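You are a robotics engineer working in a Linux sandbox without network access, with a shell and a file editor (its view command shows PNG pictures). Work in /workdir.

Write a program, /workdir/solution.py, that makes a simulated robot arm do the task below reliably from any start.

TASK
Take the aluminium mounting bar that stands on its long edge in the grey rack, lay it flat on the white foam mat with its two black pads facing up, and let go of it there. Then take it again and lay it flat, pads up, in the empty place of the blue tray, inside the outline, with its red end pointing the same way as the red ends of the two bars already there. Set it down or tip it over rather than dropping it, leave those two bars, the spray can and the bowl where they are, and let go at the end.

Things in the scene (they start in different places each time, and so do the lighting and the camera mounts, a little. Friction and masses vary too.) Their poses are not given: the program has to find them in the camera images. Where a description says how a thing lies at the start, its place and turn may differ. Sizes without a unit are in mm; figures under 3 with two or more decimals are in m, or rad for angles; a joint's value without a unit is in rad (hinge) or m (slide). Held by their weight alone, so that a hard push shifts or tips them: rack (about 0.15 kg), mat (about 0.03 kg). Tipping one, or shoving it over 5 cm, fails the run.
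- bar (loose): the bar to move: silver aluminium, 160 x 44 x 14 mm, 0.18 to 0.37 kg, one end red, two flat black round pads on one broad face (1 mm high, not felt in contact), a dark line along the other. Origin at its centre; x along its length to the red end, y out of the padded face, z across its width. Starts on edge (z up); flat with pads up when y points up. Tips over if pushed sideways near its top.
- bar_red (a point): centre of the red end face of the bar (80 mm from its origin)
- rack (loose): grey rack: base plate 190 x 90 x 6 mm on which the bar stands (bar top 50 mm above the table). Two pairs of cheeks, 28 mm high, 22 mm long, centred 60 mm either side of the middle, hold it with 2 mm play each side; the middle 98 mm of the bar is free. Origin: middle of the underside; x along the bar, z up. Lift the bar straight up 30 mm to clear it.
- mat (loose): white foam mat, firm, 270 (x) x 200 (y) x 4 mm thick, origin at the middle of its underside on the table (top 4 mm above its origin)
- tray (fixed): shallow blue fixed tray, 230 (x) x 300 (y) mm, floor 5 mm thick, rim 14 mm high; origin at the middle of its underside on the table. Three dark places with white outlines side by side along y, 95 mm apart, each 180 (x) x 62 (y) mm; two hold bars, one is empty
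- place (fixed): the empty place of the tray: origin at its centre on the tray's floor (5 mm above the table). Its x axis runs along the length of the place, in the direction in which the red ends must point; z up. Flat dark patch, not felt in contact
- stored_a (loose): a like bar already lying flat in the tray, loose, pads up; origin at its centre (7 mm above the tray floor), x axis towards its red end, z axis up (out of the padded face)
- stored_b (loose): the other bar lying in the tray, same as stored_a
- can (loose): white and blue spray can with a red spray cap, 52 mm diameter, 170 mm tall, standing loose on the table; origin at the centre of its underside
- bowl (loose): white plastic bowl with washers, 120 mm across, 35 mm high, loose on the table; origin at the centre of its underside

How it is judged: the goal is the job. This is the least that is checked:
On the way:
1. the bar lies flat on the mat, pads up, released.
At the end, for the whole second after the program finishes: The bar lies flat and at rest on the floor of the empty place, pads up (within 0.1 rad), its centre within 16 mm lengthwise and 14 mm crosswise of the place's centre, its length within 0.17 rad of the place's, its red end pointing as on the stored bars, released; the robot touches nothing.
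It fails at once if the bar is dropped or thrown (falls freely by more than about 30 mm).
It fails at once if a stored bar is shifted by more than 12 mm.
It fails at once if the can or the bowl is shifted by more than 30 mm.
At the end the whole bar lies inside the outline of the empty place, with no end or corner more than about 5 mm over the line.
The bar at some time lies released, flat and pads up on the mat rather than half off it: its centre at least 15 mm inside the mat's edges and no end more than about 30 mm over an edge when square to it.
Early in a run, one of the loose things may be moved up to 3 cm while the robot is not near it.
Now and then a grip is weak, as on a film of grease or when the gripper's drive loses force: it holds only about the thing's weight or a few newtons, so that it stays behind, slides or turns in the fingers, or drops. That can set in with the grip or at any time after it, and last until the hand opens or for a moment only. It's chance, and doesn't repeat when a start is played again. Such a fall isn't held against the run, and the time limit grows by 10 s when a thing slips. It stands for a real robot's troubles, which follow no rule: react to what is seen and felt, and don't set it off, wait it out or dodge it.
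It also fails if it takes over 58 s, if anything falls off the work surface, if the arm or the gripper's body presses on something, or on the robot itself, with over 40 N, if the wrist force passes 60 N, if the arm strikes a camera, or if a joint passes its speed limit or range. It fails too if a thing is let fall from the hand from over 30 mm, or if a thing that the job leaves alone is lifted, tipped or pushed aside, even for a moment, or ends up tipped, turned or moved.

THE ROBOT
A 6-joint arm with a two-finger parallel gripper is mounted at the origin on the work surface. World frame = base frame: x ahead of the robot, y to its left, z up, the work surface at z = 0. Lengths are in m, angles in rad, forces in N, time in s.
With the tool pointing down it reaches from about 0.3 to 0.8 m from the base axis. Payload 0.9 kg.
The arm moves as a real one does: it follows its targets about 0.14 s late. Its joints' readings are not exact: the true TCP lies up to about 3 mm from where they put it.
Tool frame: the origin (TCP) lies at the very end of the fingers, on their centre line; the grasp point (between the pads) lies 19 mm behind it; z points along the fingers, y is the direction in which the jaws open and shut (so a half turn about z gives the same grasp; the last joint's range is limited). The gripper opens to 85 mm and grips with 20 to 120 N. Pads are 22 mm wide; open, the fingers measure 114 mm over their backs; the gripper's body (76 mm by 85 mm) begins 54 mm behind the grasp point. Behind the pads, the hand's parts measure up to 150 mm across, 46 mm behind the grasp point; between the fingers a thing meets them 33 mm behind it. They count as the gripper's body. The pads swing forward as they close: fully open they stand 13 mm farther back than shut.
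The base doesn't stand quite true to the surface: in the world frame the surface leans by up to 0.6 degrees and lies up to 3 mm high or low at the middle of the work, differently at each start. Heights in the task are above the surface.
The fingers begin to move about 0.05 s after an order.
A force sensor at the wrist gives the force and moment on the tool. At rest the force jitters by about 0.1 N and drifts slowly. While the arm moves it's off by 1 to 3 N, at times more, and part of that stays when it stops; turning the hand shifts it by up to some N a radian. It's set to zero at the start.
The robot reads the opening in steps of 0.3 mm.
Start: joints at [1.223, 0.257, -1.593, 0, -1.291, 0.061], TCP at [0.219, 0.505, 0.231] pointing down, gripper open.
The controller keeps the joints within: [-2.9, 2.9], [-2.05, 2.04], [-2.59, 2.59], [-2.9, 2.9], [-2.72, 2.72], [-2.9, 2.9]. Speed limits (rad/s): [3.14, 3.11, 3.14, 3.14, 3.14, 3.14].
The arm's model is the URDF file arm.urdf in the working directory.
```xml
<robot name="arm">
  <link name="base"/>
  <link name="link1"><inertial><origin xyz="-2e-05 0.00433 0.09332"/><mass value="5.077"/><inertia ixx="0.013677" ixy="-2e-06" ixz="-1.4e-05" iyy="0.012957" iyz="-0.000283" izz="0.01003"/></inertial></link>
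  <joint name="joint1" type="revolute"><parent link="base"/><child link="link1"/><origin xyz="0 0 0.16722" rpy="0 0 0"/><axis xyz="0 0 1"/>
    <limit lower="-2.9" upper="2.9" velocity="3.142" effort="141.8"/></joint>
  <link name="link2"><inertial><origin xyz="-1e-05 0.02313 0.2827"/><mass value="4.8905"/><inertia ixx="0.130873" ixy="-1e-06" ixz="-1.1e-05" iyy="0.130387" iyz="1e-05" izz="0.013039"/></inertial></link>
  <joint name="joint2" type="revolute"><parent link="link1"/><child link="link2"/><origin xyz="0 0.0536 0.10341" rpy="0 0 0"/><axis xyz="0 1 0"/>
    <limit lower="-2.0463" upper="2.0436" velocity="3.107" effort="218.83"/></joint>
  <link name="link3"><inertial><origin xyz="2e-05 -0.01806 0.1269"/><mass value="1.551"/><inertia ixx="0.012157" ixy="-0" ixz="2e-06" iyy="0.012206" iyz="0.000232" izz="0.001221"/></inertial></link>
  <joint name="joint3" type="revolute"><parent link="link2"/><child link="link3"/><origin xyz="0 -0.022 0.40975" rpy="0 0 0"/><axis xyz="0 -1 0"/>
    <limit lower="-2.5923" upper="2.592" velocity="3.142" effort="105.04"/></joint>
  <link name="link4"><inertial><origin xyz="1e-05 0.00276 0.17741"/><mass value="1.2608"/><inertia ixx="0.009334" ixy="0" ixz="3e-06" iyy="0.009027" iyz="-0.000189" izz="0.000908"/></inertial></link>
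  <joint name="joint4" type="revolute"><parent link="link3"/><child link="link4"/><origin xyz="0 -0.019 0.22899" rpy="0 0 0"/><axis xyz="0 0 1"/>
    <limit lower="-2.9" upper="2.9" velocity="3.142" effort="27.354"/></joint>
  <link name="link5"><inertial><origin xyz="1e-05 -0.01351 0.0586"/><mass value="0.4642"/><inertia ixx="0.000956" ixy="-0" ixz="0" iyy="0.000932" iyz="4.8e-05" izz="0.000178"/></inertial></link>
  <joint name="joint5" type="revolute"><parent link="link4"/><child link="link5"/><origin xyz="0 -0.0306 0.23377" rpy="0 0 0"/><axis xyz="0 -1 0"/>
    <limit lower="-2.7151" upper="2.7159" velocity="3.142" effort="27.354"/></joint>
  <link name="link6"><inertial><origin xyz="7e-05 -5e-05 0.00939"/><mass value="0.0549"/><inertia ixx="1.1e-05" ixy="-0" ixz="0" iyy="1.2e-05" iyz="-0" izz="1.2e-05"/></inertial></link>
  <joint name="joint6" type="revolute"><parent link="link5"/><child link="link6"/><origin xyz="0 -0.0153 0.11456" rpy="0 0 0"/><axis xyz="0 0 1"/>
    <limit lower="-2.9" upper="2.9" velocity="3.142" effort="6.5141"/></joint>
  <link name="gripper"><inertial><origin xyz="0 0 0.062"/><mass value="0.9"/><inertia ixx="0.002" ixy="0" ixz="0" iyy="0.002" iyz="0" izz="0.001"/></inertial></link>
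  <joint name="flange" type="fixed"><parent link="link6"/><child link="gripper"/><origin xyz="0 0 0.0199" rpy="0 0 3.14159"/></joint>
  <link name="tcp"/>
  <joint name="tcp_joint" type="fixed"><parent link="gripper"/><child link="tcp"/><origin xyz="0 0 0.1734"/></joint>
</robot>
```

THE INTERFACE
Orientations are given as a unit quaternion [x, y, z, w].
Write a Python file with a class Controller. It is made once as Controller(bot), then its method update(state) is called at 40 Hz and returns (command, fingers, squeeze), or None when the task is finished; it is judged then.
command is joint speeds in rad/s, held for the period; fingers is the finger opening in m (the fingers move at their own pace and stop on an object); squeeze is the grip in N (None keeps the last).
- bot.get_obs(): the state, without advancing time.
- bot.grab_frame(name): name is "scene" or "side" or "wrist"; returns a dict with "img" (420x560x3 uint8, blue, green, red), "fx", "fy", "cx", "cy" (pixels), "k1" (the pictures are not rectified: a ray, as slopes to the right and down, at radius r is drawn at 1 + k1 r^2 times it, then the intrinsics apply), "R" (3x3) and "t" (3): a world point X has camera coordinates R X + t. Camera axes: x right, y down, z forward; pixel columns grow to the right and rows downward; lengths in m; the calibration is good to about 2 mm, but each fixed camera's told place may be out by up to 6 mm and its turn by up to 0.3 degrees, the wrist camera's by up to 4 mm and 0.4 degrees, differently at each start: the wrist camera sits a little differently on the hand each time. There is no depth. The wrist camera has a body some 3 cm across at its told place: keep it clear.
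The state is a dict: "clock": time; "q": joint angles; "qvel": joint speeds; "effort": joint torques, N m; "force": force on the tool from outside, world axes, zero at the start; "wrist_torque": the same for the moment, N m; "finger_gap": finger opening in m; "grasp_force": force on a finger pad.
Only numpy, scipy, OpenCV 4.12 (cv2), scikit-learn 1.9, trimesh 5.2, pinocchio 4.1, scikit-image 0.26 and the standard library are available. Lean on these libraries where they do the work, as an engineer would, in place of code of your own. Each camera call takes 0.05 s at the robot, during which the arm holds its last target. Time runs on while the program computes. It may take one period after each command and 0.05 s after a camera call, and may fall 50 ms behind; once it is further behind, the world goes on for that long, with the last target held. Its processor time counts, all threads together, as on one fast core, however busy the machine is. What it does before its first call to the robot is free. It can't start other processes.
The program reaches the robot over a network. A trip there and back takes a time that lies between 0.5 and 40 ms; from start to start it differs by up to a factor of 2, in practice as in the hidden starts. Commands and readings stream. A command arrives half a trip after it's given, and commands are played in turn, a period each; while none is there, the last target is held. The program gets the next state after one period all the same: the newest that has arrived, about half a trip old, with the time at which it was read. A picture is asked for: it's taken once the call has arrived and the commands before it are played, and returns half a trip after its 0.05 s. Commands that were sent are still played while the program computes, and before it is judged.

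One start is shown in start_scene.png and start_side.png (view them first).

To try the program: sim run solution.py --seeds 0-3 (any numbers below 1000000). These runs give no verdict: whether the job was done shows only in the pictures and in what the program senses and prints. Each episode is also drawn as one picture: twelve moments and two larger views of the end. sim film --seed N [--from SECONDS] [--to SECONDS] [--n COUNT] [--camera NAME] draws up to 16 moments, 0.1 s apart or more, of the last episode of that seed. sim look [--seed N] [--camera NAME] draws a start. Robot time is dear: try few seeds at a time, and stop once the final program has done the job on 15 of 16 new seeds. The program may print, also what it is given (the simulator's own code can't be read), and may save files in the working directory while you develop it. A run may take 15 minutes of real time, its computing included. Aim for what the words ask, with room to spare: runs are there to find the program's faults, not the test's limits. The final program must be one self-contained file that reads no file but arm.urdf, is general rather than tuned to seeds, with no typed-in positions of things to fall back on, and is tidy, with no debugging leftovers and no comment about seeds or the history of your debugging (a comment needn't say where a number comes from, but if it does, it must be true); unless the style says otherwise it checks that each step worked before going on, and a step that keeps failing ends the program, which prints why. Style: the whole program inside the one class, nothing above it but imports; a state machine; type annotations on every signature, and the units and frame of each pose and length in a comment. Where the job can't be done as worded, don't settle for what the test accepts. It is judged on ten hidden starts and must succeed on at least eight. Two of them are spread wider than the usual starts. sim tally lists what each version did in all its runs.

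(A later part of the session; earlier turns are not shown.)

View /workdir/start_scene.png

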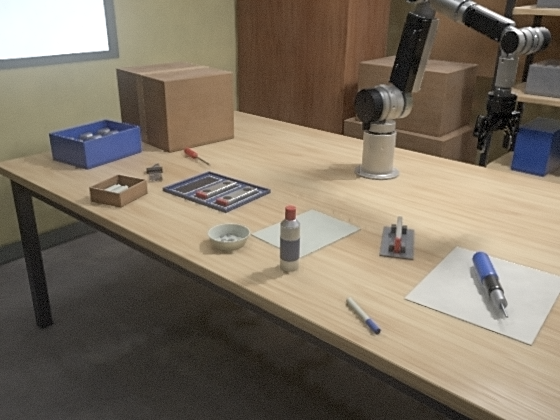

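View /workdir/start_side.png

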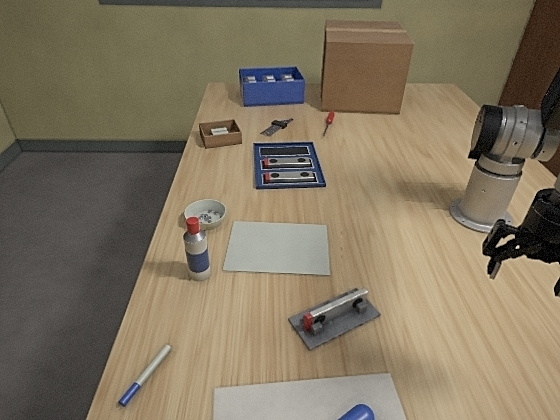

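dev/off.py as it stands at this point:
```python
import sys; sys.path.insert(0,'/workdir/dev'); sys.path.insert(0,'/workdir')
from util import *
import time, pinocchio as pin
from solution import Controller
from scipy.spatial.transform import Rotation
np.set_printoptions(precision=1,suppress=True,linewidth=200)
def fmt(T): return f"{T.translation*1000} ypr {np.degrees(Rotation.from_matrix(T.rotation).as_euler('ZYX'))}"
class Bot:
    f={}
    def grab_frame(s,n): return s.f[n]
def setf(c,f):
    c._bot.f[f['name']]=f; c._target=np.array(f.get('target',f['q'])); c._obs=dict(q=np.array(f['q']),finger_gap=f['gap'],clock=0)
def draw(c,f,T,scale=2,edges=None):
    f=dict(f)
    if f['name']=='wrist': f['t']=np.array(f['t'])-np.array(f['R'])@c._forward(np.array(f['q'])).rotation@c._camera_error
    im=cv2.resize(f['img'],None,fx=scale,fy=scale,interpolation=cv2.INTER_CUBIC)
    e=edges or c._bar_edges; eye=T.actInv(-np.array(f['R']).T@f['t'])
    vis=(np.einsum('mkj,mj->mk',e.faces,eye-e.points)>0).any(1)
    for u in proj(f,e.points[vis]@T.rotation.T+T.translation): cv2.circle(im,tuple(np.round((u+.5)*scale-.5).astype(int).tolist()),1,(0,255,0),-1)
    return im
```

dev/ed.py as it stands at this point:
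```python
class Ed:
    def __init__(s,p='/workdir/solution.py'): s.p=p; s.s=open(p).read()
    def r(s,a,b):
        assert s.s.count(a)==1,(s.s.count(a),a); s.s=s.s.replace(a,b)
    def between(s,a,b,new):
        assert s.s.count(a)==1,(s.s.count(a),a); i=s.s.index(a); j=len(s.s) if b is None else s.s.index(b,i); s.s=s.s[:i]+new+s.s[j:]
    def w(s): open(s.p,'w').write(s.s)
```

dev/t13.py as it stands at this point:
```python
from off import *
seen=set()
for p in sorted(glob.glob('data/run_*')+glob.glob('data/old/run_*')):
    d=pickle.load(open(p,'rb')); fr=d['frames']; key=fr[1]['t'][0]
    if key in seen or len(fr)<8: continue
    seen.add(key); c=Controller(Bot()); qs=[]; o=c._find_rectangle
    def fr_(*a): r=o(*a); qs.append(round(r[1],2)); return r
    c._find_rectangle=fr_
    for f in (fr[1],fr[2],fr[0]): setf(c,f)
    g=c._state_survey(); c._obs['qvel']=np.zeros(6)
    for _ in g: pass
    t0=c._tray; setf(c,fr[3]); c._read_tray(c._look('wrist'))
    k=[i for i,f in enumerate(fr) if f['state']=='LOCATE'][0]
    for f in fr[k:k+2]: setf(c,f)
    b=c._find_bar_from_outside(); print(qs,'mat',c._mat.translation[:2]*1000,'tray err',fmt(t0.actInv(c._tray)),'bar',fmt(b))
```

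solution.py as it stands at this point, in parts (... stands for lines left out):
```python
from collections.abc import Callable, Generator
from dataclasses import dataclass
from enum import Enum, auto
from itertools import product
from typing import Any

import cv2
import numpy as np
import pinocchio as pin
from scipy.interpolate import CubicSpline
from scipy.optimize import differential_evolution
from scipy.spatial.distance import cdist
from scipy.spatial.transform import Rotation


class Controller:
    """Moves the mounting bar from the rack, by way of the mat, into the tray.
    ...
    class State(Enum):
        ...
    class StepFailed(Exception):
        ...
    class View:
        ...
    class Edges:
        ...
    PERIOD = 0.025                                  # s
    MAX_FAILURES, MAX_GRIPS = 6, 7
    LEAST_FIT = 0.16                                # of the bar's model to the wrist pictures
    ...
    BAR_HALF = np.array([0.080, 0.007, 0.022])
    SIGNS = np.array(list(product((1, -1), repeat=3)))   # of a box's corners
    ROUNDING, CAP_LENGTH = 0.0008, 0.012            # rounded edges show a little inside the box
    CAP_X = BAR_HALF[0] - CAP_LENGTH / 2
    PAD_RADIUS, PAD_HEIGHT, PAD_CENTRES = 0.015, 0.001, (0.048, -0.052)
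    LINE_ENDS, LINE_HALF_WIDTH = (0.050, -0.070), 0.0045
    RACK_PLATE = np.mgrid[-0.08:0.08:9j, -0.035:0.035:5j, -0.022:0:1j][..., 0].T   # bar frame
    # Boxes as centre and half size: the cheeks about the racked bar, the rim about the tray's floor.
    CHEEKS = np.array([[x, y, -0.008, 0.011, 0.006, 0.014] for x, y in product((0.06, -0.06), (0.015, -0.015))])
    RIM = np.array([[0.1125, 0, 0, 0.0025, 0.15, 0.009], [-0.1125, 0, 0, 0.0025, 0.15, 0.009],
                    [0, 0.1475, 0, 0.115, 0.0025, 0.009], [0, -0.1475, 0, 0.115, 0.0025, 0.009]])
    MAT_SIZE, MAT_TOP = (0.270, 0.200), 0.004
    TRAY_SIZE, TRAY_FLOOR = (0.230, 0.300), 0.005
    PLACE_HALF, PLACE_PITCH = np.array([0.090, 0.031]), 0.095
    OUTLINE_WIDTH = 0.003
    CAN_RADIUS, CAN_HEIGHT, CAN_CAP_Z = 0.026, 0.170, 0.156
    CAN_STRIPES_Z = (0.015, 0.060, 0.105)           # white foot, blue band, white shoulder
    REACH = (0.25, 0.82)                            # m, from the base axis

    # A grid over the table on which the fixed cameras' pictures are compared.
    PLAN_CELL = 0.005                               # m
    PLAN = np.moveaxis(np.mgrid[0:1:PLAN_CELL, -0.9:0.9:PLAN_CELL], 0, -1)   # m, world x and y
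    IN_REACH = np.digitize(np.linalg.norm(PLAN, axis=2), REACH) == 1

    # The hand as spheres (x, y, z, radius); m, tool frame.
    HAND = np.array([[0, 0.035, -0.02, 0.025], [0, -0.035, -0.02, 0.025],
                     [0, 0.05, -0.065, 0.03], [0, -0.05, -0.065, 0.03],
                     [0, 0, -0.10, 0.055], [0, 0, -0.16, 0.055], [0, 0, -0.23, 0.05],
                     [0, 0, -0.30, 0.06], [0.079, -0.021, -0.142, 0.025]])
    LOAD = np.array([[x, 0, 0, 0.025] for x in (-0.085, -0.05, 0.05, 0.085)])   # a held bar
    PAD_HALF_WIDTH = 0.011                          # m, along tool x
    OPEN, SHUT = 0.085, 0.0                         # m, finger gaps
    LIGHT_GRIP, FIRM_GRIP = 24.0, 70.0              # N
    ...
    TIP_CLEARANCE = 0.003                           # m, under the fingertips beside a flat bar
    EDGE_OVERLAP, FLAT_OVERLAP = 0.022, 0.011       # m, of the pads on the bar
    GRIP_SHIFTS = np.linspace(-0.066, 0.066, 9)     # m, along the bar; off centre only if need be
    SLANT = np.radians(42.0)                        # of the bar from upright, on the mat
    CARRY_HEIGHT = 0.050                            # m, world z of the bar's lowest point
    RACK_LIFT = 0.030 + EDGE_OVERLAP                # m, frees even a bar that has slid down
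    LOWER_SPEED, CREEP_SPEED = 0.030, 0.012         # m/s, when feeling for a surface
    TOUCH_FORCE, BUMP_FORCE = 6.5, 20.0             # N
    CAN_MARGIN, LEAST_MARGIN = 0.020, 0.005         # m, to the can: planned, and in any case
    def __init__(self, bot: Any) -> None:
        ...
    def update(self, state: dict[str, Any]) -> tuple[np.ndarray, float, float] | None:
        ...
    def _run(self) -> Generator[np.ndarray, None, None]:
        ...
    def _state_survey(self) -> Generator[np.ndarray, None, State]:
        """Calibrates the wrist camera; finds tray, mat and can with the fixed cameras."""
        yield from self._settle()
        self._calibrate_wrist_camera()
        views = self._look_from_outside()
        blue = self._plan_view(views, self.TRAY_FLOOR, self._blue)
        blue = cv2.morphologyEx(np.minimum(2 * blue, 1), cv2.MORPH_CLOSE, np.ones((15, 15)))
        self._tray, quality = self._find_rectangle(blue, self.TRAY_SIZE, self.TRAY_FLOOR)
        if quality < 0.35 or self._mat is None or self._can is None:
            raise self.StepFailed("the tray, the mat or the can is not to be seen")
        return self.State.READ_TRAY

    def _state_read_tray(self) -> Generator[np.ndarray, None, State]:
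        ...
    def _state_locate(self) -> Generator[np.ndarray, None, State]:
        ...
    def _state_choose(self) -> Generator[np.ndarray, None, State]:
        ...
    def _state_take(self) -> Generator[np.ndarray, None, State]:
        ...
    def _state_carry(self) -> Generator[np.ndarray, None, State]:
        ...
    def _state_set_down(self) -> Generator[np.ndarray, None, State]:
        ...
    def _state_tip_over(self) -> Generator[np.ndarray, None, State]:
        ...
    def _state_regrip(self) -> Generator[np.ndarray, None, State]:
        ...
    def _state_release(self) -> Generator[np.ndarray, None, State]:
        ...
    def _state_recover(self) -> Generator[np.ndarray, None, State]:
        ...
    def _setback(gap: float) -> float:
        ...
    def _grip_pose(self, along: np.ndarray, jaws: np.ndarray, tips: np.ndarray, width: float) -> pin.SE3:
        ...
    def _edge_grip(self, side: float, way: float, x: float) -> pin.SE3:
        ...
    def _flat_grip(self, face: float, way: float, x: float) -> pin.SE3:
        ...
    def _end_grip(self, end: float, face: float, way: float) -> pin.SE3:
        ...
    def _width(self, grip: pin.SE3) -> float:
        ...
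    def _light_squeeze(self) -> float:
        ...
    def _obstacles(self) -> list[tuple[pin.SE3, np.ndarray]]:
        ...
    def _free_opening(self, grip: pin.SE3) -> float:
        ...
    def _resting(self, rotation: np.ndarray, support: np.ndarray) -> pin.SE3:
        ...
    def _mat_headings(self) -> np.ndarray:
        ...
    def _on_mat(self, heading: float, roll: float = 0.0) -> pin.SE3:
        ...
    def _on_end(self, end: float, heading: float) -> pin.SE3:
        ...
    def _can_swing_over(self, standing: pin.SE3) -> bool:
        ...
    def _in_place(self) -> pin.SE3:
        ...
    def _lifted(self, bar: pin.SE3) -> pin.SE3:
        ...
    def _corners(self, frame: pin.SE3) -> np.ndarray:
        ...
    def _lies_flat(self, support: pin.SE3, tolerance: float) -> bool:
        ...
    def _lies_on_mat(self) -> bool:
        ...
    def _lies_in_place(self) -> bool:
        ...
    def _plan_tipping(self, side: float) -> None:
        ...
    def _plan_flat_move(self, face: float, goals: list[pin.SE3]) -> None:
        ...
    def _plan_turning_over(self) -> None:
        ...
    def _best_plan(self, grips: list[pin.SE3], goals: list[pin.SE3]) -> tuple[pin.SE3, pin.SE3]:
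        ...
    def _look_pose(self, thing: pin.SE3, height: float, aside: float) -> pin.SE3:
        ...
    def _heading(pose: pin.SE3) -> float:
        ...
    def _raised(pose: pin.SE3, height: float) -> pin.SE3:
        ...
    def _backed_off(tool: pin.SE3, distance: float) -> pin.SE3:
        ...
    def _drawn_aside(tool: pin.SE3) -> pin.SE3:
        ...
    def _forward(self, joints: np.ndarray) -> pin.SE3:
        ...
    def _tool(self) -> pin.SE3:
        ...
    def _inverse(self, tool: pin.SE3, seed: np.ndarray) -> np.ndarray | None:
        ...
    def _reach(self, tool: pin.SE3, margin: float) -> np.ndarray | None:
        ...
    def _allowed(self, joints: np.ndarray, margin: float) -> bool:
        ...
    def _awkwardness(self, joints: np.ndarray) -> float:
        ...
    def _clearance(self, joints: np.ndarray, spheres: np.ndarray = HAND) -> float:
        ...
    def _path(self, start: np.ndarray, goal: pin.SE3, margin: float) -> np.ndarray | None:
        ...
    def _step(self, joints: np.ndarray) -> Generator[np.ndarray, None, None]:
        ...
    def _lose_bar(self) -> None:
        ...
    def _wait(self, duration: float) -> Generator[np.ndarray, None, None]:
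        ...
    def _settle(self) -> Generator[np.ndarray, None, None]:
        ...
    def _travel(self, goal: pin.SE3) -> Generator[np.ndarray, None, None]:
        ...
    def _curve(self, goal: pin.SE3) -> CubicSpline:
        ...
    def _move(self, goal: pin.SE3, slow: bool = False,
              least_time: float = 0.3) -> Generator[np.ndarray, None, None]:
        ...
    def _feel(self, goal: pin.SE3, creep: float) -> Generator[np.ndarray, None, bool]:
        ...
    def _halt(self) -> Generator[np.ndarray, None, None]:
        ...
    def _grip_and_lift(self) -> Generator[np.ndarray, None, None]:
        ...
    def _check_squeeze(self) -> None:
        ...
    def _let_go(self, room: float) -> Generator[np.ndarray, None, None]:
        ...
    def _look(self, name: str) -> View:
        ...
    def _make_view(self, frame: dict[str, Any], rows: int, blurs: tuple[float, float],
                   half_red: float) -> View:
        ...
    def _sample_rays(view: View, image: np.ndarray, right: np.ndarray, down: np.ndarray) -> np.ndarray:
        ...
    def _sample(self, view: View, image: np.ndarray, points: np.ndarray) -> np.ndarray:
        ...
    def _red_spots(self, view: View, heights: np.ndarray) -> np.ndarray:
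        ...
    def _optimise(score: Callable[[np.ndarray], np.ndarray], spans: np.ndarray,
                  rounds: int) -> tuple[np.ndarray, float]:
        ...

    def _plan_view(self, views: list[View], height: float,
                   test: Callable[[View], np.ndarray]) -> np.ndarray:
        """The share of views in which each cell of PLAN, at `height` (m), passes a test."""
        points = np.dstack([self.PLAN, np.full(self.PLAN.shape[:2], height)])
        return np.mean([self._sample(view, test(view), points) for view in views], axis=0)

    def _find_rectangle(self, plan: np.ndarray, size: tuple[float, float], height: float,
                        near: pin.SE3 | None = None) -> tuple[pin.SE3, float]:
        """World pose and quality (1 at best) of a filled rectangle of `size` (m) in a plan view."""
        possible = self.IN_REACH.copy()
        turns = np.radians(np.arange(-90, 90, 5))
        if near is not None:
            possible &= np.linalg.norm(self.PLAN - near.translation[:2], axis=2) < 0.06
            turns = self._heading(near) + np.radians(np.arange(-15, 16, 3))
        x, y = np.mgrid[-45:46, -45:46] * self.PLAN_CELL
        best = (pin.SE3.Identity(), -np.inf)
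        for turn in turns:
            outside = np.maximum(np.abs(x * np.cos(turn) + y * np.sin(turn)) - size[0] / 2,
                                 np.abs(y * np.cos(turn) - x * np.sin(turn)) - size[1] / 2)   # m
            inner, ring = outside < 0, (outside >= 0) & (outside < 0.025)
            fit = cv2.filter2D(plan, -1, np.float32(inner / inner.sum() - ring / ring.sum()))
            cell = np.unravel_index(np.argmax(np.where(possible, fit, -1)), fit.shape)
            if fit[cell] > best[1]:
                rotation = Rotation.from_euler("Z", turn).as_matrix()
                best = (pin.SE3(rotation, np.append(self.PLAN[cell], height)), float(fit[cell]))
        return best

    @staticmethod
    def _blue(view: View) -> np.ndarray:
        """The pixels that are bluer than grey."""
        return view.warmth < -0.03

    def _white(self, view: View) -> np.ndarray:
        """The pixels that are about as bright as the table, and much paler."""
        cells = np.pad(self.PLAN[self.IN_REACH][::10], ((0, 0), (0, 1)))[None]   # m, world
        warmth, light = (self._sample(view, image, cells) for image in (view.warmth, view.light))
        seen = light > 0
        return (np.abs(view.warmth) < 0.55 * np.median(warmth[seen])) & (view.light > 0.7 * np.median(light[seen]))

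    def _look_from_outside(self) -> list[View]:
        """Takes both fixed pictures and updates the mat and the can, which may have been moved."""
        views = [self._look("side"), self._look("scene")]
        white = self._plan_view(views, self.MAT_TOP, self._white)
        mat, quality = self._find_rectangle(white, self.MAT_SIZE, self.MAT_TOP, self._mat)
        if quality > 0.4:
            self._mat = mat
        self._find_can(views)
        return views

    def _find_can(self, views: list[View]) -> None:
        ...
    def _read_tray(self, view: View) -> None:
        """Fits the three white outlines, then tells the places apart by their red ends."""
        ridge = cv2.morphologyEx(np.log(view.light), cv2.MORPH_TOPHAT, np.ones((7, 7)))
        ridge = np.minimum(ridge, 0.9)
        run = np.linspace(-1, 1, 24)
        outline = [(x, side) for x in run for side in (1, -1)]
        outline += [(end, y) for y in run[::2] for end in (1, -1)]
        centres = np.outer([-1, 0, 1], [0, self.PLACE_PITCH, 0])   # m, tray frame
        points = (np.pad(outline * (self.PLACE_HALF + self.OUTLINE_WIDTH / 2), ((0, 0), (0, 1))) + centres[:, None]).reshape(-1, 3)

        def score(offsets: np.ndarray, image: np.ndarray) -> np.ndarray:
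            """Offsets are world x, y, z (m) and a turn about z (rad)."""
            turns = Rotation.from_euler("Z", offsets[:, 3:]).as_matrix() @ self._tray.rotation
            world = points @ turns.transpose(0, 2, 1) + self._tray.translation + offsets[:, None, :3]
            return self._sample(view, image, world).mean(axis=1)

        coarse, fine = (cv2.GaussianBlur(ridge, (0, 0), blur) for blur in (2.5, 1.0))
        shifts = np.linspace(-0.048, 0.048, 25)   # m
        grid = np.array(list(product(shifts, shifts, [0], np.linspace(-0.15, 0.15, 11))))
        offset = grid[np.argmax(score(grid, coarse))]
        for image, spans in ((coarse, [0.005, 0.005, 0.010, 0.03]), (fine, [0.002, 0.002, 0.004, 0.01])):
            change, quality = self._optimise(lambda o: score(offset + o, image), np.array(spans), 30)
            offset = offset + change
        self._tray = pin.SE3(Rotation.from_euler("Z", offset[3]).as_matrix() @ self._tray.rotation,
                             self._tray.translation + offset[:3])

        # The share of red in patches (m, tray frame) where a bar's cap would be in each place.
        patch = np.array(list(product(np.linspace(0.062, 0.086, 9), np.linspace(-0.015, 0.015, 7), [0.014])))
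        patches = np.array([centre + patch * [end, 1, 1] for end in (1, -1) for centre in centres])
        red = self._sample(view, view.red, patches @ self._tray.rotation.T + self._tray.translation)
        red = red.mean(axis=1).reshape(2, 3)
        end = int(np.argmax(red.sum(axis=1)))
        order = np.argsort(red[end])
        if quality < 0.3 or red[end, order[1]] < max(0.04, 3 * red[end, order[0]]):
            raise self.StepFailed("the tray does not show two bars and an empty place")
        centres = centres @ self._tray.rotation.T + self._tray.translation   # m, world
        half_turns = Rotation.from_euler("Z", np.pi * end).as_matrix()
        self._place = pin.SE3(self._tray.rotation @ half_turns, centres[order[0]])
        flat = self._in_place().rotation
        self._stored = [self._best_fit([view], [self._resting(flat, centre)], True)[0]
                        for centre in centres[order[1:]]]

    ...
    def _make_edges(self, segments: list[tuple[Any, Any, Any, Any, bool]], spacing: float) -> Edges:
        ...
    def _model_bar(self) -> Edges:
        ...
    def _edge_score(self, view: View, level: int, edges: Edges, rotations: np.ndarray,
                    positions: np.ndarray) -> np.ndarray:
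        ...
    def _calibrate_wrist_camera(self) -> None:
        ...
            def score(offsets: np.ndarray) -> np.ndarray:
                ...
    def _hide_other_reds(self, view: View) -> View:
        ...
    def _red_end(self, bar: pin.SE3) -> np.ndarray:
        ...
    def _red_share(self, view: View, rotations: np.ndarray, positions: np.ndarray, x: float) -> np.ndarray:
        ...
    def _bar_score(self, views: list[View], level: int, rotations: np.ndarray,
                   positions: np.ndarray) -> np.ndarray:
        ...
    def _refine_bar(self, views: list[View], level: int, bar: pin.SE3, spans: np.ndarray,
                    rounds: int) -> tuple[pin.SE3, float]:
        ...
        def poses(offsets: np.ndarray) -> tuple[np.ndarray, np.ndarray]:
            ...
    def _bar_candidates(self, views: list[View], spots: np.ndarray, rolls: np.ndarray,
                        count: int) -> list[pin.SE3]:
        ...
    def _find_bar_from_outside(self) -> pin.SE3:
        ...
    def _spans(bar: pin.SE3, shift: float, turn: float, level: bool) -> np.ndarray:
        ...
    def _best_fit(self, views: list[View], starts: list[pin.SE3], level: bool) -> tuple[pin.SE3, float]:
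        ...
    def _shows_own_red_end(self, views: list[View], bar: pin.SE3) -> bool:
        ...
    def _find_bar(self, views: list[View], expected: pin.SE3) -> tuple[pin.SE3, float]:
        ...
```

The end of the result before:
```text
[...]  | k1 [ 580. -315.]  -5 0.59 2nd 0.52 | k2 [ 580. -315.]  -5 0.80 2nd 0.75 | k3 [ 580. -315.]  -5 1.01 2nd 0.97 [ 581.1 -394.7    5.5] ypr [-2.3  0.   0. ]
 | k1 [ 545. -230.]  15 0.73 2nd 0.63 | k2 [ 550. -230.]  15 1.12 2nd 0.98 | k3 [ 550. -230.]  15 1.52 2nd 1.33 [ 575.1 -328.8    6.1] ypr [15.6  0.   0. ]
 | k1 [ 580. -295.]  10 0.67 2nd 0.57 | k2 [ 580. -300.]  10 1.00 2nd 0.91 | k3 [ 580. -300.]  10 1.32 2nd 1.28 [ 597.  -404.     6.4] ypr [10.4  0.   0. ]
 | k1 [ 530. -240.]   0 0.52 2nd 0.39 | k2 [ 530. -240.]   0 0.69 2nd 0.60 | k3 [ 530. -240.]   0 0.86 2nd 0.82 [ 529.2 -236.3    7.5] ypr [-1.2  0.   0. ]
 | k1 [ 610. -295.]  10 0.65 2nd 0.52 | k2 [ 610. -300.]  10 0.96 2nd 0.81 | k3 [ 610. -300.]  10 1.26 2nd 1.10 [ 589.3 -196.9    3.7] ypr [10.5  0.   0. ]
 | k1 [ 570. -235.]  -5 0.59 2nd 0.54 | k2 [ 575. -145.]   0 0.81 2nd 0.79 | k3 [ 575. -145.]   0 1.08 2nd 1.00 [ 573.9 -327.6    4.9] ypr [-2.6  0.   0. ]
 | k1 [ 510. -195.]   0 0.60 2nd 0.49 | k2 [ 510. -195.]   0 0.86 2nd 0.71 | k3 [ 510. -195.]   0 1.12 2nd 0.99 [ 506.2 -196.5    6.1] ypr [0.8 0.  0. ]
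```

```bash
cd /workdir && cat > dev/t22.py <<'E'
from off import *
from scipy import ndimage
seen=set(); C=Controller
x,y=np.mgrid[-45:46,-45:46]*C.PLAN_CELL
def outs(size,cy=0.): return np.maximum(np.abs(x)-size[0]/2,np.abs(y-cy)-size[1]/2)
o=outs(C.TRAY_SIZE); holes=np.min([outs(2*C.PLACE_HALF,cy) for cy in (-.095,0,.095)],axis=0)<0
n=lambda m: np.float32(m/m.sum())
for p in sorted(glob.glob('data/run_*'))+sorted(glob.glob('data/old/run_*')):
    d=pickle.load(open(p,'rb')); fr=d['frames']; key=fr[1]['t'][0]
    if key in seen or fr[1]['name']!='side': continue
    seen.add(key); c=Controller(Bot())
    for f in (fr[1],fr[2],fr[0]): setf(c,f)
    vs=[c._look('side'),c._look('scene')]
    blue=c._plan_view(vs,.005,c._blue)
    soft=c._plan_view(vs,.005,lambda v:np.clip((0.04-v.warmth)/0.14,0,1))
    closed=cv2.morphologyEx(np.minimum(2*blue,1),cv2.MORPH_CLOSE,np.ones((15,15)))
    out=''
    for plan,K in ((blue,n((o<0)&~holes)-n((o>.012)&(o<.05))),(soft,n((o<0)&~holes)-n((o>.012)&(o<.05))),(soft,n((o<0)&~holes)-n(((o>.012)&(o<.04))|holes)),(closed,n(o<0)-n((o>0)&(o<.07)))):
        turns=np.arange(-90,90,5)
        F=np.array([np.where(c.IN_REACH,cv2.filter2D(plan,-1,ndimage.rotate(K,t,reshape=False,order=1)),-1) for t in turns])
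        i=np.unravel_index(F.argmax(),F.shape); xy=c.PLAN[i[1:]]
        near=(np.abs((turns-turns[i[0]]+90)%180-90)<12)[:,None,None]&(np.abs(c.PLAN-xy).max(2)<0.045)[None]
        out+=f" | {xy*1000} {turns[i[0]]:3d} {F.max():.2f} {F[~near].max()/F.max():.2f}"
    print(out)
E
python dev/t22.py
```

```text
 | [ 525. -340.]   0 0.71 0.81 | [ 525. -340.]   0 0.67 0.80 | [ 530. -340.]   0 0.48 0.73 | [ 525. -340.]   0 0.86 0.95
 | [ 555. -255.]   0 0.72 0.71 | [ 555. -255.]   0 0.67 0.72 | [ 560. -255.]   0 0.52 0.72 | [ 555. -255.]   0 0.89 0.93
 | [ 475. -335.]   0 0.76 0.75 | [ 475. -335.]   0 0.72 0.73 | [ 475. -335.]   0 0.54 0.75 | [ 475. -335.]   0 0.90 0.92
 | [ 535. -170.] -10 0.75 0.72 | [ 535. -170.] -10 0.70 0.70 | [ 535. -170.] -10 0.55 0.70 | [ 535. -165.] -10 0.91 0.92
 | [ 485. -315.]   5 0.74 0.77 | [ 485. -315.]   5 0.72 0.74 | [ 485. -315.]   5 0.57 0.76 | [ 485. -310.]   5 0.97 0.87
 | [ 635. -190.]  -5 0.59 0.71 | [ 640. -190.]  -5 0.57 0.71 | [ 640. -190.]  -5 0.48 0.71 | [ 635. -190.]  -5 0.94 0.90
 | [ 540. -330.]  15 0.91 0.72 | [ 540. -325.]  15 0.85 0.71 | [ 540. -325.]  15 0.65 0.74 | [ 535. -325.]  15 0.90 0.92
 | [ 390. -265.]  10 0.65 0.78 | [ 390. -265.]  10 0.65 0.73 | [ 390. -265.]  10 0.55 0.75 | [ 390. -265.]  10 0.98 0.87
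 | [ 530. -335.]  10 0.82 0.76 | [ 530. -335.]  10 0.78 0.75 | [ 530. -335.]  10 0.57 0.73 | [ 525. -335.]  10 0.91 0.93
 | [ 450. -330.]   0 0.64 0.77 | [ 450. -330.]   0 0.62 0.73 | [ 450. -330.]   0 0.53 0.76 | [ 450. -335.]   0 0.90 0.91
 | [ 580. -315.]  -5 0.43 0.91 | [ 580. -315.]  -5 0.55 0.75 | [ 580. -315.]  -5 0.43 0.80 | [ 580. -325.]  -5 0.71 0.93
 | [ 545. -230.]  15 0.74 0.77 | [ 545. -235.]  15 0.69 0.76 | [ 545. -230.]  15 0.61 0.79 | [ 545. -235.]  15 0.99 0.86
 | [ 580. -300.]  10 0.81 0.70 | [ 580. -295.]  10 0.78 0.71 | [ 580. -295.]  10 0.65 0.74 | [ 580. -300.]  10 0.97 0.87
 | [ 530. -245.]   0 0.45 0.71 | [ 530. -245.]   0 0.47 0.69 | [ 530. -245.]   0 0.35 0.74 | [ 530. -240.]   0 0.96 0.88
 | [ 610. -295.]  10 0.70 0.73 | [ 610. -300.]  10 0.66 0.69 | [ 610. -295.]  10 0.55 0.73 | [ 605. -300.]  10 0.96 0.88
 | [ 570. -235.]  -5 0.93 0.75 | [ 570. -235.]  -5 0.85 0.74 | [ 570. -235.]  -5 0.60 0.75 | [ 570. -235.]  -5 0.93 0.92
 | [ 510. -200.]   0 0.72 0.71 | [ 510. -200.]   0 0.68 0.70 | [ 510. -200.]   0 0.53 0.72 | [ 505. -205.]   0 0.95 0.88
```

```bash
cd /workdir && cat > dev/p30.py <<'E'
from ed import Ed
e=Ed()
e.r("from scipy.optimize","from scipy.ndimage import rotate\nfrom scipy.optimize")
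e.r("""    PLACE_HALF, PLACE_PITCH = np.array([0.090, 0.031]), 0.095
""","""    PLACE_HALF = np.array([0.090, 0.031])
    PLACE_CENTRES = np.outer([-1, 0, 1], [0, 0.095, 0])   # tray frame
""")
e.r("""    IN_REACH = np""","""    PATCH = np.moveaxis(np.mgrid[-48:49, -48:49], 0, -1) * PLAN_CELL         # m, about a thing's centre
    IN_REACH = np""")
e.between("        blue = self._plan_view(views, self.TRAY_FLOOR","            raise self.StepFailed(\"the tray, the mat",
"""        self._tray, quality = self._find_tray(views)
        if quality < 0.25 or self._mat is None or self._can is None:
""")
e.between("    def _find_rectangle(","    def _white(",'''    def _beyond(self, size: Any, centre: Any = (0, 0)) -> np.ndarray:
        """How far (m) each cell of PATCH lies outside a rectangle (m, the thing's frame)."""
        return np.max(np.abs(self.PATCH - centre) - np.divide(size, 2), axis=2)

    def _find_shape(self, plan: np.ndarray, filled: np.ndarray, empty: np.ndarray, height: float,
                    near: pin.SE3 | None = None) -> tuple[pin.SE3, float]:
        """World pose, at `height` (m), and quality (1 at best) of two masks on PATCH in a plan view."""
        possible = self.IN_REACH.copy()
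        turns = np.radians(np.arange(-90, 90, 5))
        if near is not None:
            possible &= np.linalg.norm(self.PLAN - near.translation[:2], axis=2) < 0.06
            turns = self._heading(near) + np.radians(np.arange(-15, 16, 3))
        weights = np.float32(filled / filled.sum() - empty / empty.sum())
        best = (pin.SE3.Identity(), -np.inf)
        for turn in turns:
            fit = cv2.filter2D(plan, -1, rotate(weights, np.degrees(turn), reshape=False, order=1))
            cell = np.unravel_index(np.argmax(np.where(possible, fit, -1)), fit.shape)
            if fit[cell] > best[1]:
                rotation = Rotation.from_euler("Z", turn).as_matrix()
                best = (pin.SE3(rotation, np.append(self.PLAN[cell], height)), float(fit[cell]))
        return best

    def _find_tray(self, views: list[View]) -> tuple[pin.SE3, float]:
        """A rough world pose of the tray, from the blue round its places, and its quality."""
        beyond = self._beyond(self.TRAY_SIZE)   # m; the rim shows a little outside the floor
        places = np.any([self._beyond(2 * self.PLACE_HALF, centre[:2]) < 0 for centre in self.PLACE_CENTRES], axis=0)
        blue = self._plan_view(views, self.TRAY_FLOOR, self._blue)
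        return self._find_shape(blue, (beyond < 0) & ~places, (beyond > 0.012) & (beyond < 0.05), self.TRAY_FLOOR)

    @staticmethod
    def _blue(view: View) -> np.ndarray:
        """How blue each pixel is, 0..1."""
        return np.clip((0.04 - view.warmth) / 0.14, 0, 1)

''')
e.r("""        mat, quality = self._find_rectangle(white, self.MAT_SIZE, self.MAT_TOP, self._mat)
""","""        beyond = self._beyond(self.MAT_SIZE)   # m
        mat, quality = self._find_shape(white, beyond < 0, (beyond >= 0) & (beyond < 0.025), self.MAT_TOP, self._mat)
""")
e.r('''"""The share of views in which each cell of PLAN, at `height` (m), passes a test."""''','''"""How well each cell of PLAN, at `height` (m), passes a test; the mean over the views."""''')
e.r("""        centres = np.outer([-1, 0, 1], [0, self.PLACE_PITCH, 0])   # m, tray frame
        points = (np.pad(outline * (self.PLACE_HALF + self.OUTLINE_WIDTH / 2), ((0, 0), (0, 1))) + centres[:, None]).reshape(-1, 3)
""","""        outline = np.pad(outline * (self.PLACE_HALF + self.OUTLINE_WIDTH / 2), ((0, 0), (0, 1)))   # m, place frame
        points = (outline + self.PLACE_CENTRES[:, None]).reshape(-1, 3)                            # m, tray frame
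""")
e.r("for end in (1, -1) for centre in centres])","for end in (1, -1) for centre in self.PLACE_CENTRES])")
e.r("centres = centres @ self._tray.rotation.T","centres = self.PLACE_CENTRES @ self._tray.rotation.T")
e.w()
E
cp solution.py dev/solution_v47.py; (cd dev; python p30.py); grep -n "PLACE_PITCH\|_find_rectangle" solution.py dev/mock.py dev/inject.py; sed -i 's/_find_rectangle/_find_shape/g' dev/t13.py; python dev/t13.py; awk 'length>120{print FILENAME": "FNR": "length}' solution.py
```

```bash
cd /workdir && sed -n 270,315p solution.py; sed -n 562,792p solution.py
```

```text
[0.74, 0.72, 0.74] mat [590.  75.] tray err [0.8 0.8 1.8] ypr [-0.9  0.   0. ] bar [537.7 319.8  27. ] ypr [84.7  0.   0. ]
[0.74, 0.7, 0.74] mat [620. 155.] tray err [10.7  8.9  2.3] ypr [-0.5  0.   0. ] bar [467.8 341.8  26.2] ypr [25.4  0.   0. ]
[0.8, 0.72, 0.79] mat [590.  85.] tray err [-10.9 -17.6  -3. ] ypr [-0.  0.  0.] bar [540.9 286.7  22.6] ypr [28.3  0.   0. ]
[0.76, 0.57, 0.77] mat [500. 140.] tray err [1.4 6.5 3.6] ypr [1.3 0.  0. ] bar [461.1 431.3  24.3] ypr [43.6  0.   0. ]
[0.85, 0.85, 0.81] mat [550. 110.] tray err [-1.7  1.9 -3.7] ypr [1.2 0.  0. ] bar [524.1 359.8  30.2] ypr [75.1  0.   0. ]
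[0.81, 0.65, 0.81] mat [635. -55.] tray err [ 7.6 10.7  4.3] ypr [0.4 0.  0. ] bar [396.3 417.7  23.4] ypr [75.3  0.   0. ]
[0.78, 0.78, 0.78] mat [480. -20.] tray err [ 1.7  2.3 -2.8] ypr [2.3 0.  0. ] bar [451.1 228.9  22.9] ypr [56.5  0.   0. ]
[0.79, 0.62, 0.79] mat [660. 170.] tray err [ 2.7 -2.2 -2.1] ypr [2.7 0.  0. ] bar [481.4 427.4  26.9] ypr [63.5  0.   0. ]
[0.79, 0.55, 0.8] mat [465.  50.] tray err [ 3.5 15.6  0.4] ypr [2.7 0.  0. ] bar [397.2 338.4  29.8] ypr [72.4  0.   0. ]
[0.87, 0.69, 0.87] mat [445. 165.] tray err [ 3.8 -3.4  1.1] ypr [0.6 0.  0. ] bar [477.2 382.8  22.6] ypr [40.3  0.   0. ]
[0.83, 0.78, 0.82] mat [570.  65.] tray err [ -2.8 -15.3   1.5] ypr [0.4 0.  0. ] bar [478.1 383.3  25.4] ypr [64.1  0.   0. ]
[0.74, 0.47, 0.74] mat [615. 100.] tray err [-0.8  8.7  2.5] ypr [-1.2  0.   0. ] bar [405.2 430.2  23.7] ypr [67.2  0.   0. ]
[0.77, 0.66, 0.78] mat [645.  90.] tray err [-1.6 10.2 -1.3] ypr [0.5 0.  0. ] bar [445.1 323.2  29.6] ypr [49.9  0.   0. ]
[0.84, 0.85, 0.82] mat [655. 145.] tray err [ 8.   3.  -0.1] ypr [2.4 0.  0. ] bar [424.  371.8  22.7] ypr [60.3  0.   0. ]
[0.78, 0.68, 0.78] mat [435. 140.] tray err [-3.8  3.4  1. ] ypr [0.8 0.  0. ] bar [444.1 405.6  30.1] ypr [91.2  0.   0. ]
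Traceback (most recent call last):
  File "/workdir/dev/t13.py", line 12, in <module>
    t0=c._tray; setf(c,fr[3]); c._read_tray(c._look('wrist'))
                               ~~~~~~~~~~~~^^^^^^^^^^^^^^^^^^
  File "/workdir/solution.py", line 970, in _read_tray
    raise self.StepFailed("the tray does not show two bars and an empty place")
solution.Controller.StepFailed: the tray does not show two bars and an empty place
```

```text
                self._blocked.append(grasp.translation)
                raise self.StepFailed("the fingers met something beside the bar")
            grasp = felt
        yield from self._move(grasp, slow=True, least_time=0.1)
        yield from self._settle()
        self._bar = grasp * self._grip.inverse()
        yield from self._grip_and_lift()
        return self.State.CARRY

    def _state_carry(self) -> Generator[np.ndarray, None, State]:
        """Brings the bar over its goal; every step on the way checks that it is still held."""
        yield from self._travel(self._lifted(self._goal) * self._grip)
        yield from self._settle()
        return self.State.SET_DOWN

    def _state_set_down(self) -> Generator[np.ndarray, None, State]:
        """Lowers the bar until the wrist feels the surface; an early touch must be felt twice.

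        The light grip lets a bar that has turned between the pads level itself.
        """
        self._squeeze = self._light_squeeze()
        resting = self._goal * self._grip   # world
        earlier = np.inf                    # m, height of the last touch above that pose
        while True:
            if not (yield from self._feel(self._raised(resting, -0.012), 0.020)):
                raise self.StepFailed("no surface was felt under the bar")
            height = self._tool().translation[2] - resting.translation[2]   # m
            if height < 0.012 or earlier - height < 0.002:
                break
            earlier = height
            yield from self._move(self._raised(self._tool(), 0.004))
            yield from self._settle()
        self._bar = self._tool() * self._grip.inverse()
        return self._after_set_down

    def _state_tip_over(self) -> Generator[np.ndarray, None, State]:
        """Lets the slanted bar sink along the lower finger as the hand draws aside."""
        tool = self._tool()                                           # world
        upward = tool.rotation[:, 1] * np.sign(tool.rotation[2, 1])   # world, along the jaws
        opening = 0.022                                               # m
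        yield from self._let_go(0.006)
        opened = pin.SE3(tool.rotation, tool.translation + upward * opening / 2)   # world
        yield from self._move(opened, slow=True)
        self._fingers = self._width(self._grip) + opening
        drawn = self._drawn_aside(opened)                             # world
        yield from self._move(drawn, slow=True, least_time=0.9)

    @staticmethod
    def _backed_off(tool: pin.SE3, distance: float) -> pin.SE3:
        """A world pose of the tool moved back by `distance` (m) along the fingers."""
        return pin.SE3(tool.rotation, tool.translation - distance * tool.rotation[:, 2])

    @staticmethod
    def _drawn_aside(tool: pin.SE3) -> pin.SE3:
        """A world pose of the tool moved level, the way it leans: 45 mm at the bar's slant."""
        return pin.SE3(tool.rotation, tool.translation - 0.067 * tool.rotation[:, 2] * [1, 1, 0])

    # ------------------------------------------------------------------ kinematics

    def _forward(self, joints: np.ndarray) -> pin.SE3:
        """World pose of the tool."""
        pin.framesForwardKinematics(self._model, self._data, joints)
        return self._data.oMf[self._tcp].copy()

    def _tool(self) -> pin.SE3:
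        """Commanded world pose of the tool."""
        return self._forward(self._target)

    def _inverse(self, tool: pin.SE3, seed: np.ndarray) -> np.ndarray | None:
        """Joint angles near `seed` for a world pose of the tool."""
        joints = seed.copy()
        for _ in range(40):
            error = pin.log6(self._forward(joints).actInv(tool)).vector
            if np.linalg.norm(error) < 1e-5:
                return joints
            jacobian = pin.computeFrameJacobian(self._model, self._data, joints, self._tcp)
            step = np.linalg.solve(jacobian.T @ jacobian + 1e-5 * np.eye(6), jacobian.T @ error)
            joints += step * min(1.0, 0.5 / np.abs(step).max())
        return None

    def _reach(self, tool: pin.SE3, margin: float) -> np.ndarray | None:
        """Allowed joint angles, elbow up and wrist bent down, for a world pose of the tool."""
        azimuth = np.arctan2(tool.translation[1], tool.translation[0])
        seed = np.array([azimuth, 0.4, -1.7, 0.0, -1.04, azimuth - self._heading(tool)])
        joints = self._inverse(tool, seed)
        if joints is None:
            return None
        joints[5] = (joints[5] + np.pi) % (2 * np.pi) - np.pi
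        return joints if self._allowed(joints, margin) else None

    def _allowed(self, joints: np.ndarray, margin: float) -> bool:
        """Within the joints' ranges, wrist not straight and `margin` (m) clear of the can.

        The margins to the joints' limits shrink with `margin`, so plans leave room to spare.
        """
        slack = 0.04 + 6 * max(margin, 0)   # rad
        return bool(np.all(np.abs(joints) < self._model.upperPositionLimit - slack)
                    and joints[4] < -0.1 - slack and self._clearance(joints) > margin)

    def _awkwardness(self, joints: np.ndarray) -> float:
        """A cost, in rad of motion, for being near the can, a straight wrist or a limit."""
        return float(40 * max(0.06 - self._clearance(joints), 0) + 5 * max(joints[4] + 0.6, 0)
                     + 2 * max(abs(joints[5]) - 2.2, 0))

    def _clearance(self, joints: np.ndarray, spheres: np.ndarray = HAND) -> float:
        """The distance to the can (m) from spheres (m, tool frame)."""
        if self._can is None:
            return np.inf
        tool = self._forward(joints)
        centres = spheres[:, :3] @ tool.rotation.T + tool.translation   # m, world
        beside = np.linalg.norm(centres[:, :2] - self._can, axis=1) - self.CAN_RADIUS
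        above = centres[:, 2] - self.CAN_HEIGHT
        return float(np.min(np.hypot(np.maximum(beside, 0), np.maximum(above, 0)) - spheres[:, 3]))

    def _path(self, start: np.ndarray, goal: pin.SE3, margin: float) -> np.ndarray | None:
        """Joint angles along an arc about the base to a world pose of the tool.

        The hand, and the room a bar takes in it, stay `margin` (m) from the can, or about as
        far as they are at the ends if that is less. The arc bows inward where that helps.
        """
        margin = min(margin, self._clearance(start) - 0.002)
        end = self._reach(goal, margin)
        if end is None:
            return None
        load_margin = min(margin, *(self._clearance(joints, self.LOAD) - 0.002 for joints in (start, end)))
        x, y, z = np.array([self._forward(start).translation, goal.translation]).T
        polar = np.array([np.hypot(x, y), np.arctan2(y, x), z])   # m, rad, m; world
        for bow in np.hypot(np.ptp(x), np.ptp(y)) * np.array([0, 0.1, 0.2, 0.3]):   # m
            knots = [start]
            for share in np.linspace(0, 1, 13)[1:-1]:
                radius, azimuth, height = polar @ [1 - share, share]
                radius -= bow * np.sin(np.pi * share)
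                seed = start + share * (end - start)
                position = np.array([radius * np.cos(azimuth), radius * np.sin(azimuth), height])
                joints = self._inverse(pin.SE3(self._forward(seed).rotation, position), seed)
                if (joints is None or radius < self.REACH[0] or not self._allowed(joints, margin)
                        or self._clearance(joints, self.LOAD) < load_margin):
                    break
                knots.append(joints)
            else:
                return np.array(knots + [end])
        return None

    # ------------------------------------------------------------------ motion

    def _step(self, joints: np.ndarray) -> Generator[np.ndarray, None, None]:
        """Commands new joint angles for one period, and watches that a held bar stays."""
        speeds = (joints - self._target) / self.PERIOD
        self._target = joints
        yield speeds
        if self._held_width is not None and self._obs["finger_gap"] < self._held_width - 0.004:
            self._lose_bar()

    def _lose_bar(self) -> None:
        """Notes that the bar has left the hand, and fails the step."""
        self._held_width, self._disturbed = None, True
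        bar = self._forward(np.array(self._obs["q"])) * self._grip.inverse()   # world
        self._bar = self._resting(bar.rotation, bar.translation * [1, 1, 0])
        raise self.StepFailed("the bar slipped out of the fingers")

    def _wait(self, duration: float) -> Generator[np.ndarray, None, None]:
        """Holds the target for `duration` (s)."""
        for _ in range(round(duration / self.PERIOD)):
            yield from self._step(self._target)

    def _settle(self) -> Generator[np.ndarray, None, None]:
        """Waits for the arm to catch up with its target."""
        for _ in range(24):
            yield from self._step(self._target)
            if np.abs(self._obs["qvel"]).max() < 0.015 and np.abs(self._obs["q"] - self._target).max() < 0.005:
                return

    def _travel(self, goal: pin.SE3) -> Generator[np.ndarray, None, None]:
        """Moves the tool to a world pose, over the can if that is in the way."""
        loaded = self._held_width is not None
        if self._path(self._target, goal, 0.6 * self.CAN_MARGIN) is None:
            for pose in (self._tool(), goal):
                rise = max(self.CAN_HEIGHT + 0.05 - pose.translation[2], 0.0)   # m
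                yield from self._move(self._raised(pose, rise), slow=loaded)
        yield from self._move(goal, slow=loaded)

    def _curve(self, goal: pin.SE3) -> CubicSpline:
        """Joint angles from 0 to 1 along the roomiest path to a world pose of the tool."""
        for margin in (2 * self.CAN_MARGIN, self.CAN_MARGIN, self.LEAST_MARGIN):
            knots = self._path(self._target, goal, margin)
            if knots is not None:
                return CubicSpline(np.linspace(0, 1, len(knots)), knots)
        raise self.StepFailed("the way is out of reach or too near the can")

    def _move(self, goal: pin.SE3, slow: bool = False,
              least_time: float = 0.3) -> Generator[np.ndarray, None, None]:
        """Moves the tool smoothly to a world pose, taking at least `least_time` (s)."""
        curve = self._curve(goal)
        length = np.linalg.norm(goal.translation - self._tool().translation)   # m
        turn = np.abs(curve(np.linspace(0, 1, 25), 1)).max()                   # rad
        # Peak speed and acceleration of the tool (m/s, m/s^2) and a joint (rad/s, rad/s^2).
        speed, push, spin, spin_up = (0.36, 1.2, 1.6, 4.5) if slow else (1.1, 3.0, 2.2, 8.0)
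        duration = max(least_time, 1.875 * length / speed, 1.875 * turn / spin,
                       np.sqrt(5.77 * length / push), np.sqrt(5.77 * turn / spin_up))
        limit = np.linalg.norm(self._obs["force"]) + self.BUMP_FORCE
        for time in np.linspace(0, 1, int(duration / self.PERIOD) + 2)[1:]:
            yield from self._step(curve(time ** 3 * (10 - 15 * time + 6 * time ** 2)))
            if np.linalg.norm(self._obs["force"]) > limit:
                yield from self._halt()
                raise self.StepFailed("the hand bumped into something")

    def _feel(self, goal: pin.SE3, creep: float) -> Generator[np.ndarray, None, bool]:
        """Moves slowly to a nearby world pose of the tool, slower for the last `creep` (m).

        Stops early, and says so, when the wrist feels a touch.
        """
        curve = self._curve(goal)
        way = goal.translation - self._tool().translation   # m, world
        length = np.linalg.norm(way)                        # m
        distances = np.concatenate([np.arange(0, length - creep, self.LOWER_SPEED * self.PERIOD),
                                    np.arange(length - creep, length, self.CREEP_SPEED * self.PERIOD),
                                    np.full(8, length)])
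        force = np.array(self._obs["force"])
        for distance in distances[distances > 0]:
            yield from self._step(curve(distance / length))
            if (force - self._obs["force"]) @ way > self.TOUCH_FORCE * length:
                yield from self._halt()
                return True
        return False

    def _halt(self) -> Generator[np.ndarray, None, None]:
        """Brings the target back to just short of where the lagging arm is now."""
        start = self._target
        here = start + 1.15 * (self._obs["q"] - start)
        periods = int(np.abs(here - start).max() / (2.0 * self.PERIOD)) + 1   # at most 2 rad/s
        for joints in np.linspace(start, here, periods + 1)[1:]:
            yield from self._step(joints)
        yield from self._wait(0.15)

    def _grip_and_lift(self) -> Generator[np.ndarray, None, None]:
        """Shuts the fingers, checks that they stop on the bar and lifts it straight up.

        The pads swing forward as they squeeze, so the grip is light until the bar is free.
        """
        self._fingers, self._squeeze = self.SHUT, self._light_squeeze()
        self._in_rack, self._blocked = False, []
        gaps = []   # m
        for _ in range(40):
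            yield from self._step(self._target)
            gaps.append(self._obs["finger_gap"])
            if len(gaps) > 10 and gaps[-5] - gaps[-1] < 0.0005:
                break
        if abs(gaps[-1] - self._width(self._grip)) > 0.004:
            self._disturbed = True
            raise self.StepFailed(f"the fingers stopped {1000 * gaps[-1]:.0f} mm apart")
        self._held_width = self._width(self._grip)
        self._check_squeeze()
        lifted = self._lifted(self._bar) * self._grip   # world
        if self._after_set_down is self.State.TIP_OVER:
            lifted = self._raised(self._tool(), self.RACK_LIFT)
        yield from self._move(self._raised(self._tool(), 0.003), least_time=0.15)
        self._squeeze = self.FIRM_GRIP
        yield from self._move(lifted, slow=True)
        self._check_squeeze()

    def _check_squeeze(self) -> None:
        """Fails the step if the pads press far less than they were told to."""
        if self._obs["grasp_force"] < 0.4 * self._squeeze:
            raise self.StepFailed(f"the grip is weak, {self._obs['grasp_force']:.0f} N")

    def _let_go(self, room: float) -> Generator[np.ndarray, None, None]:
        """Opens the fingers `room` (m) wider than the bar."""
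        self._held_width = None
        self._fingers = self._width(self._grip) + room
        for _ in range(40):
            yield from self._step(self._target)
            if self._obs["finger_gap"] > self._fingers - 0.002:
                return
        raise self.StepFailed("the fingers did not open")

    # ------------------------------------------------------------------ pictures
```

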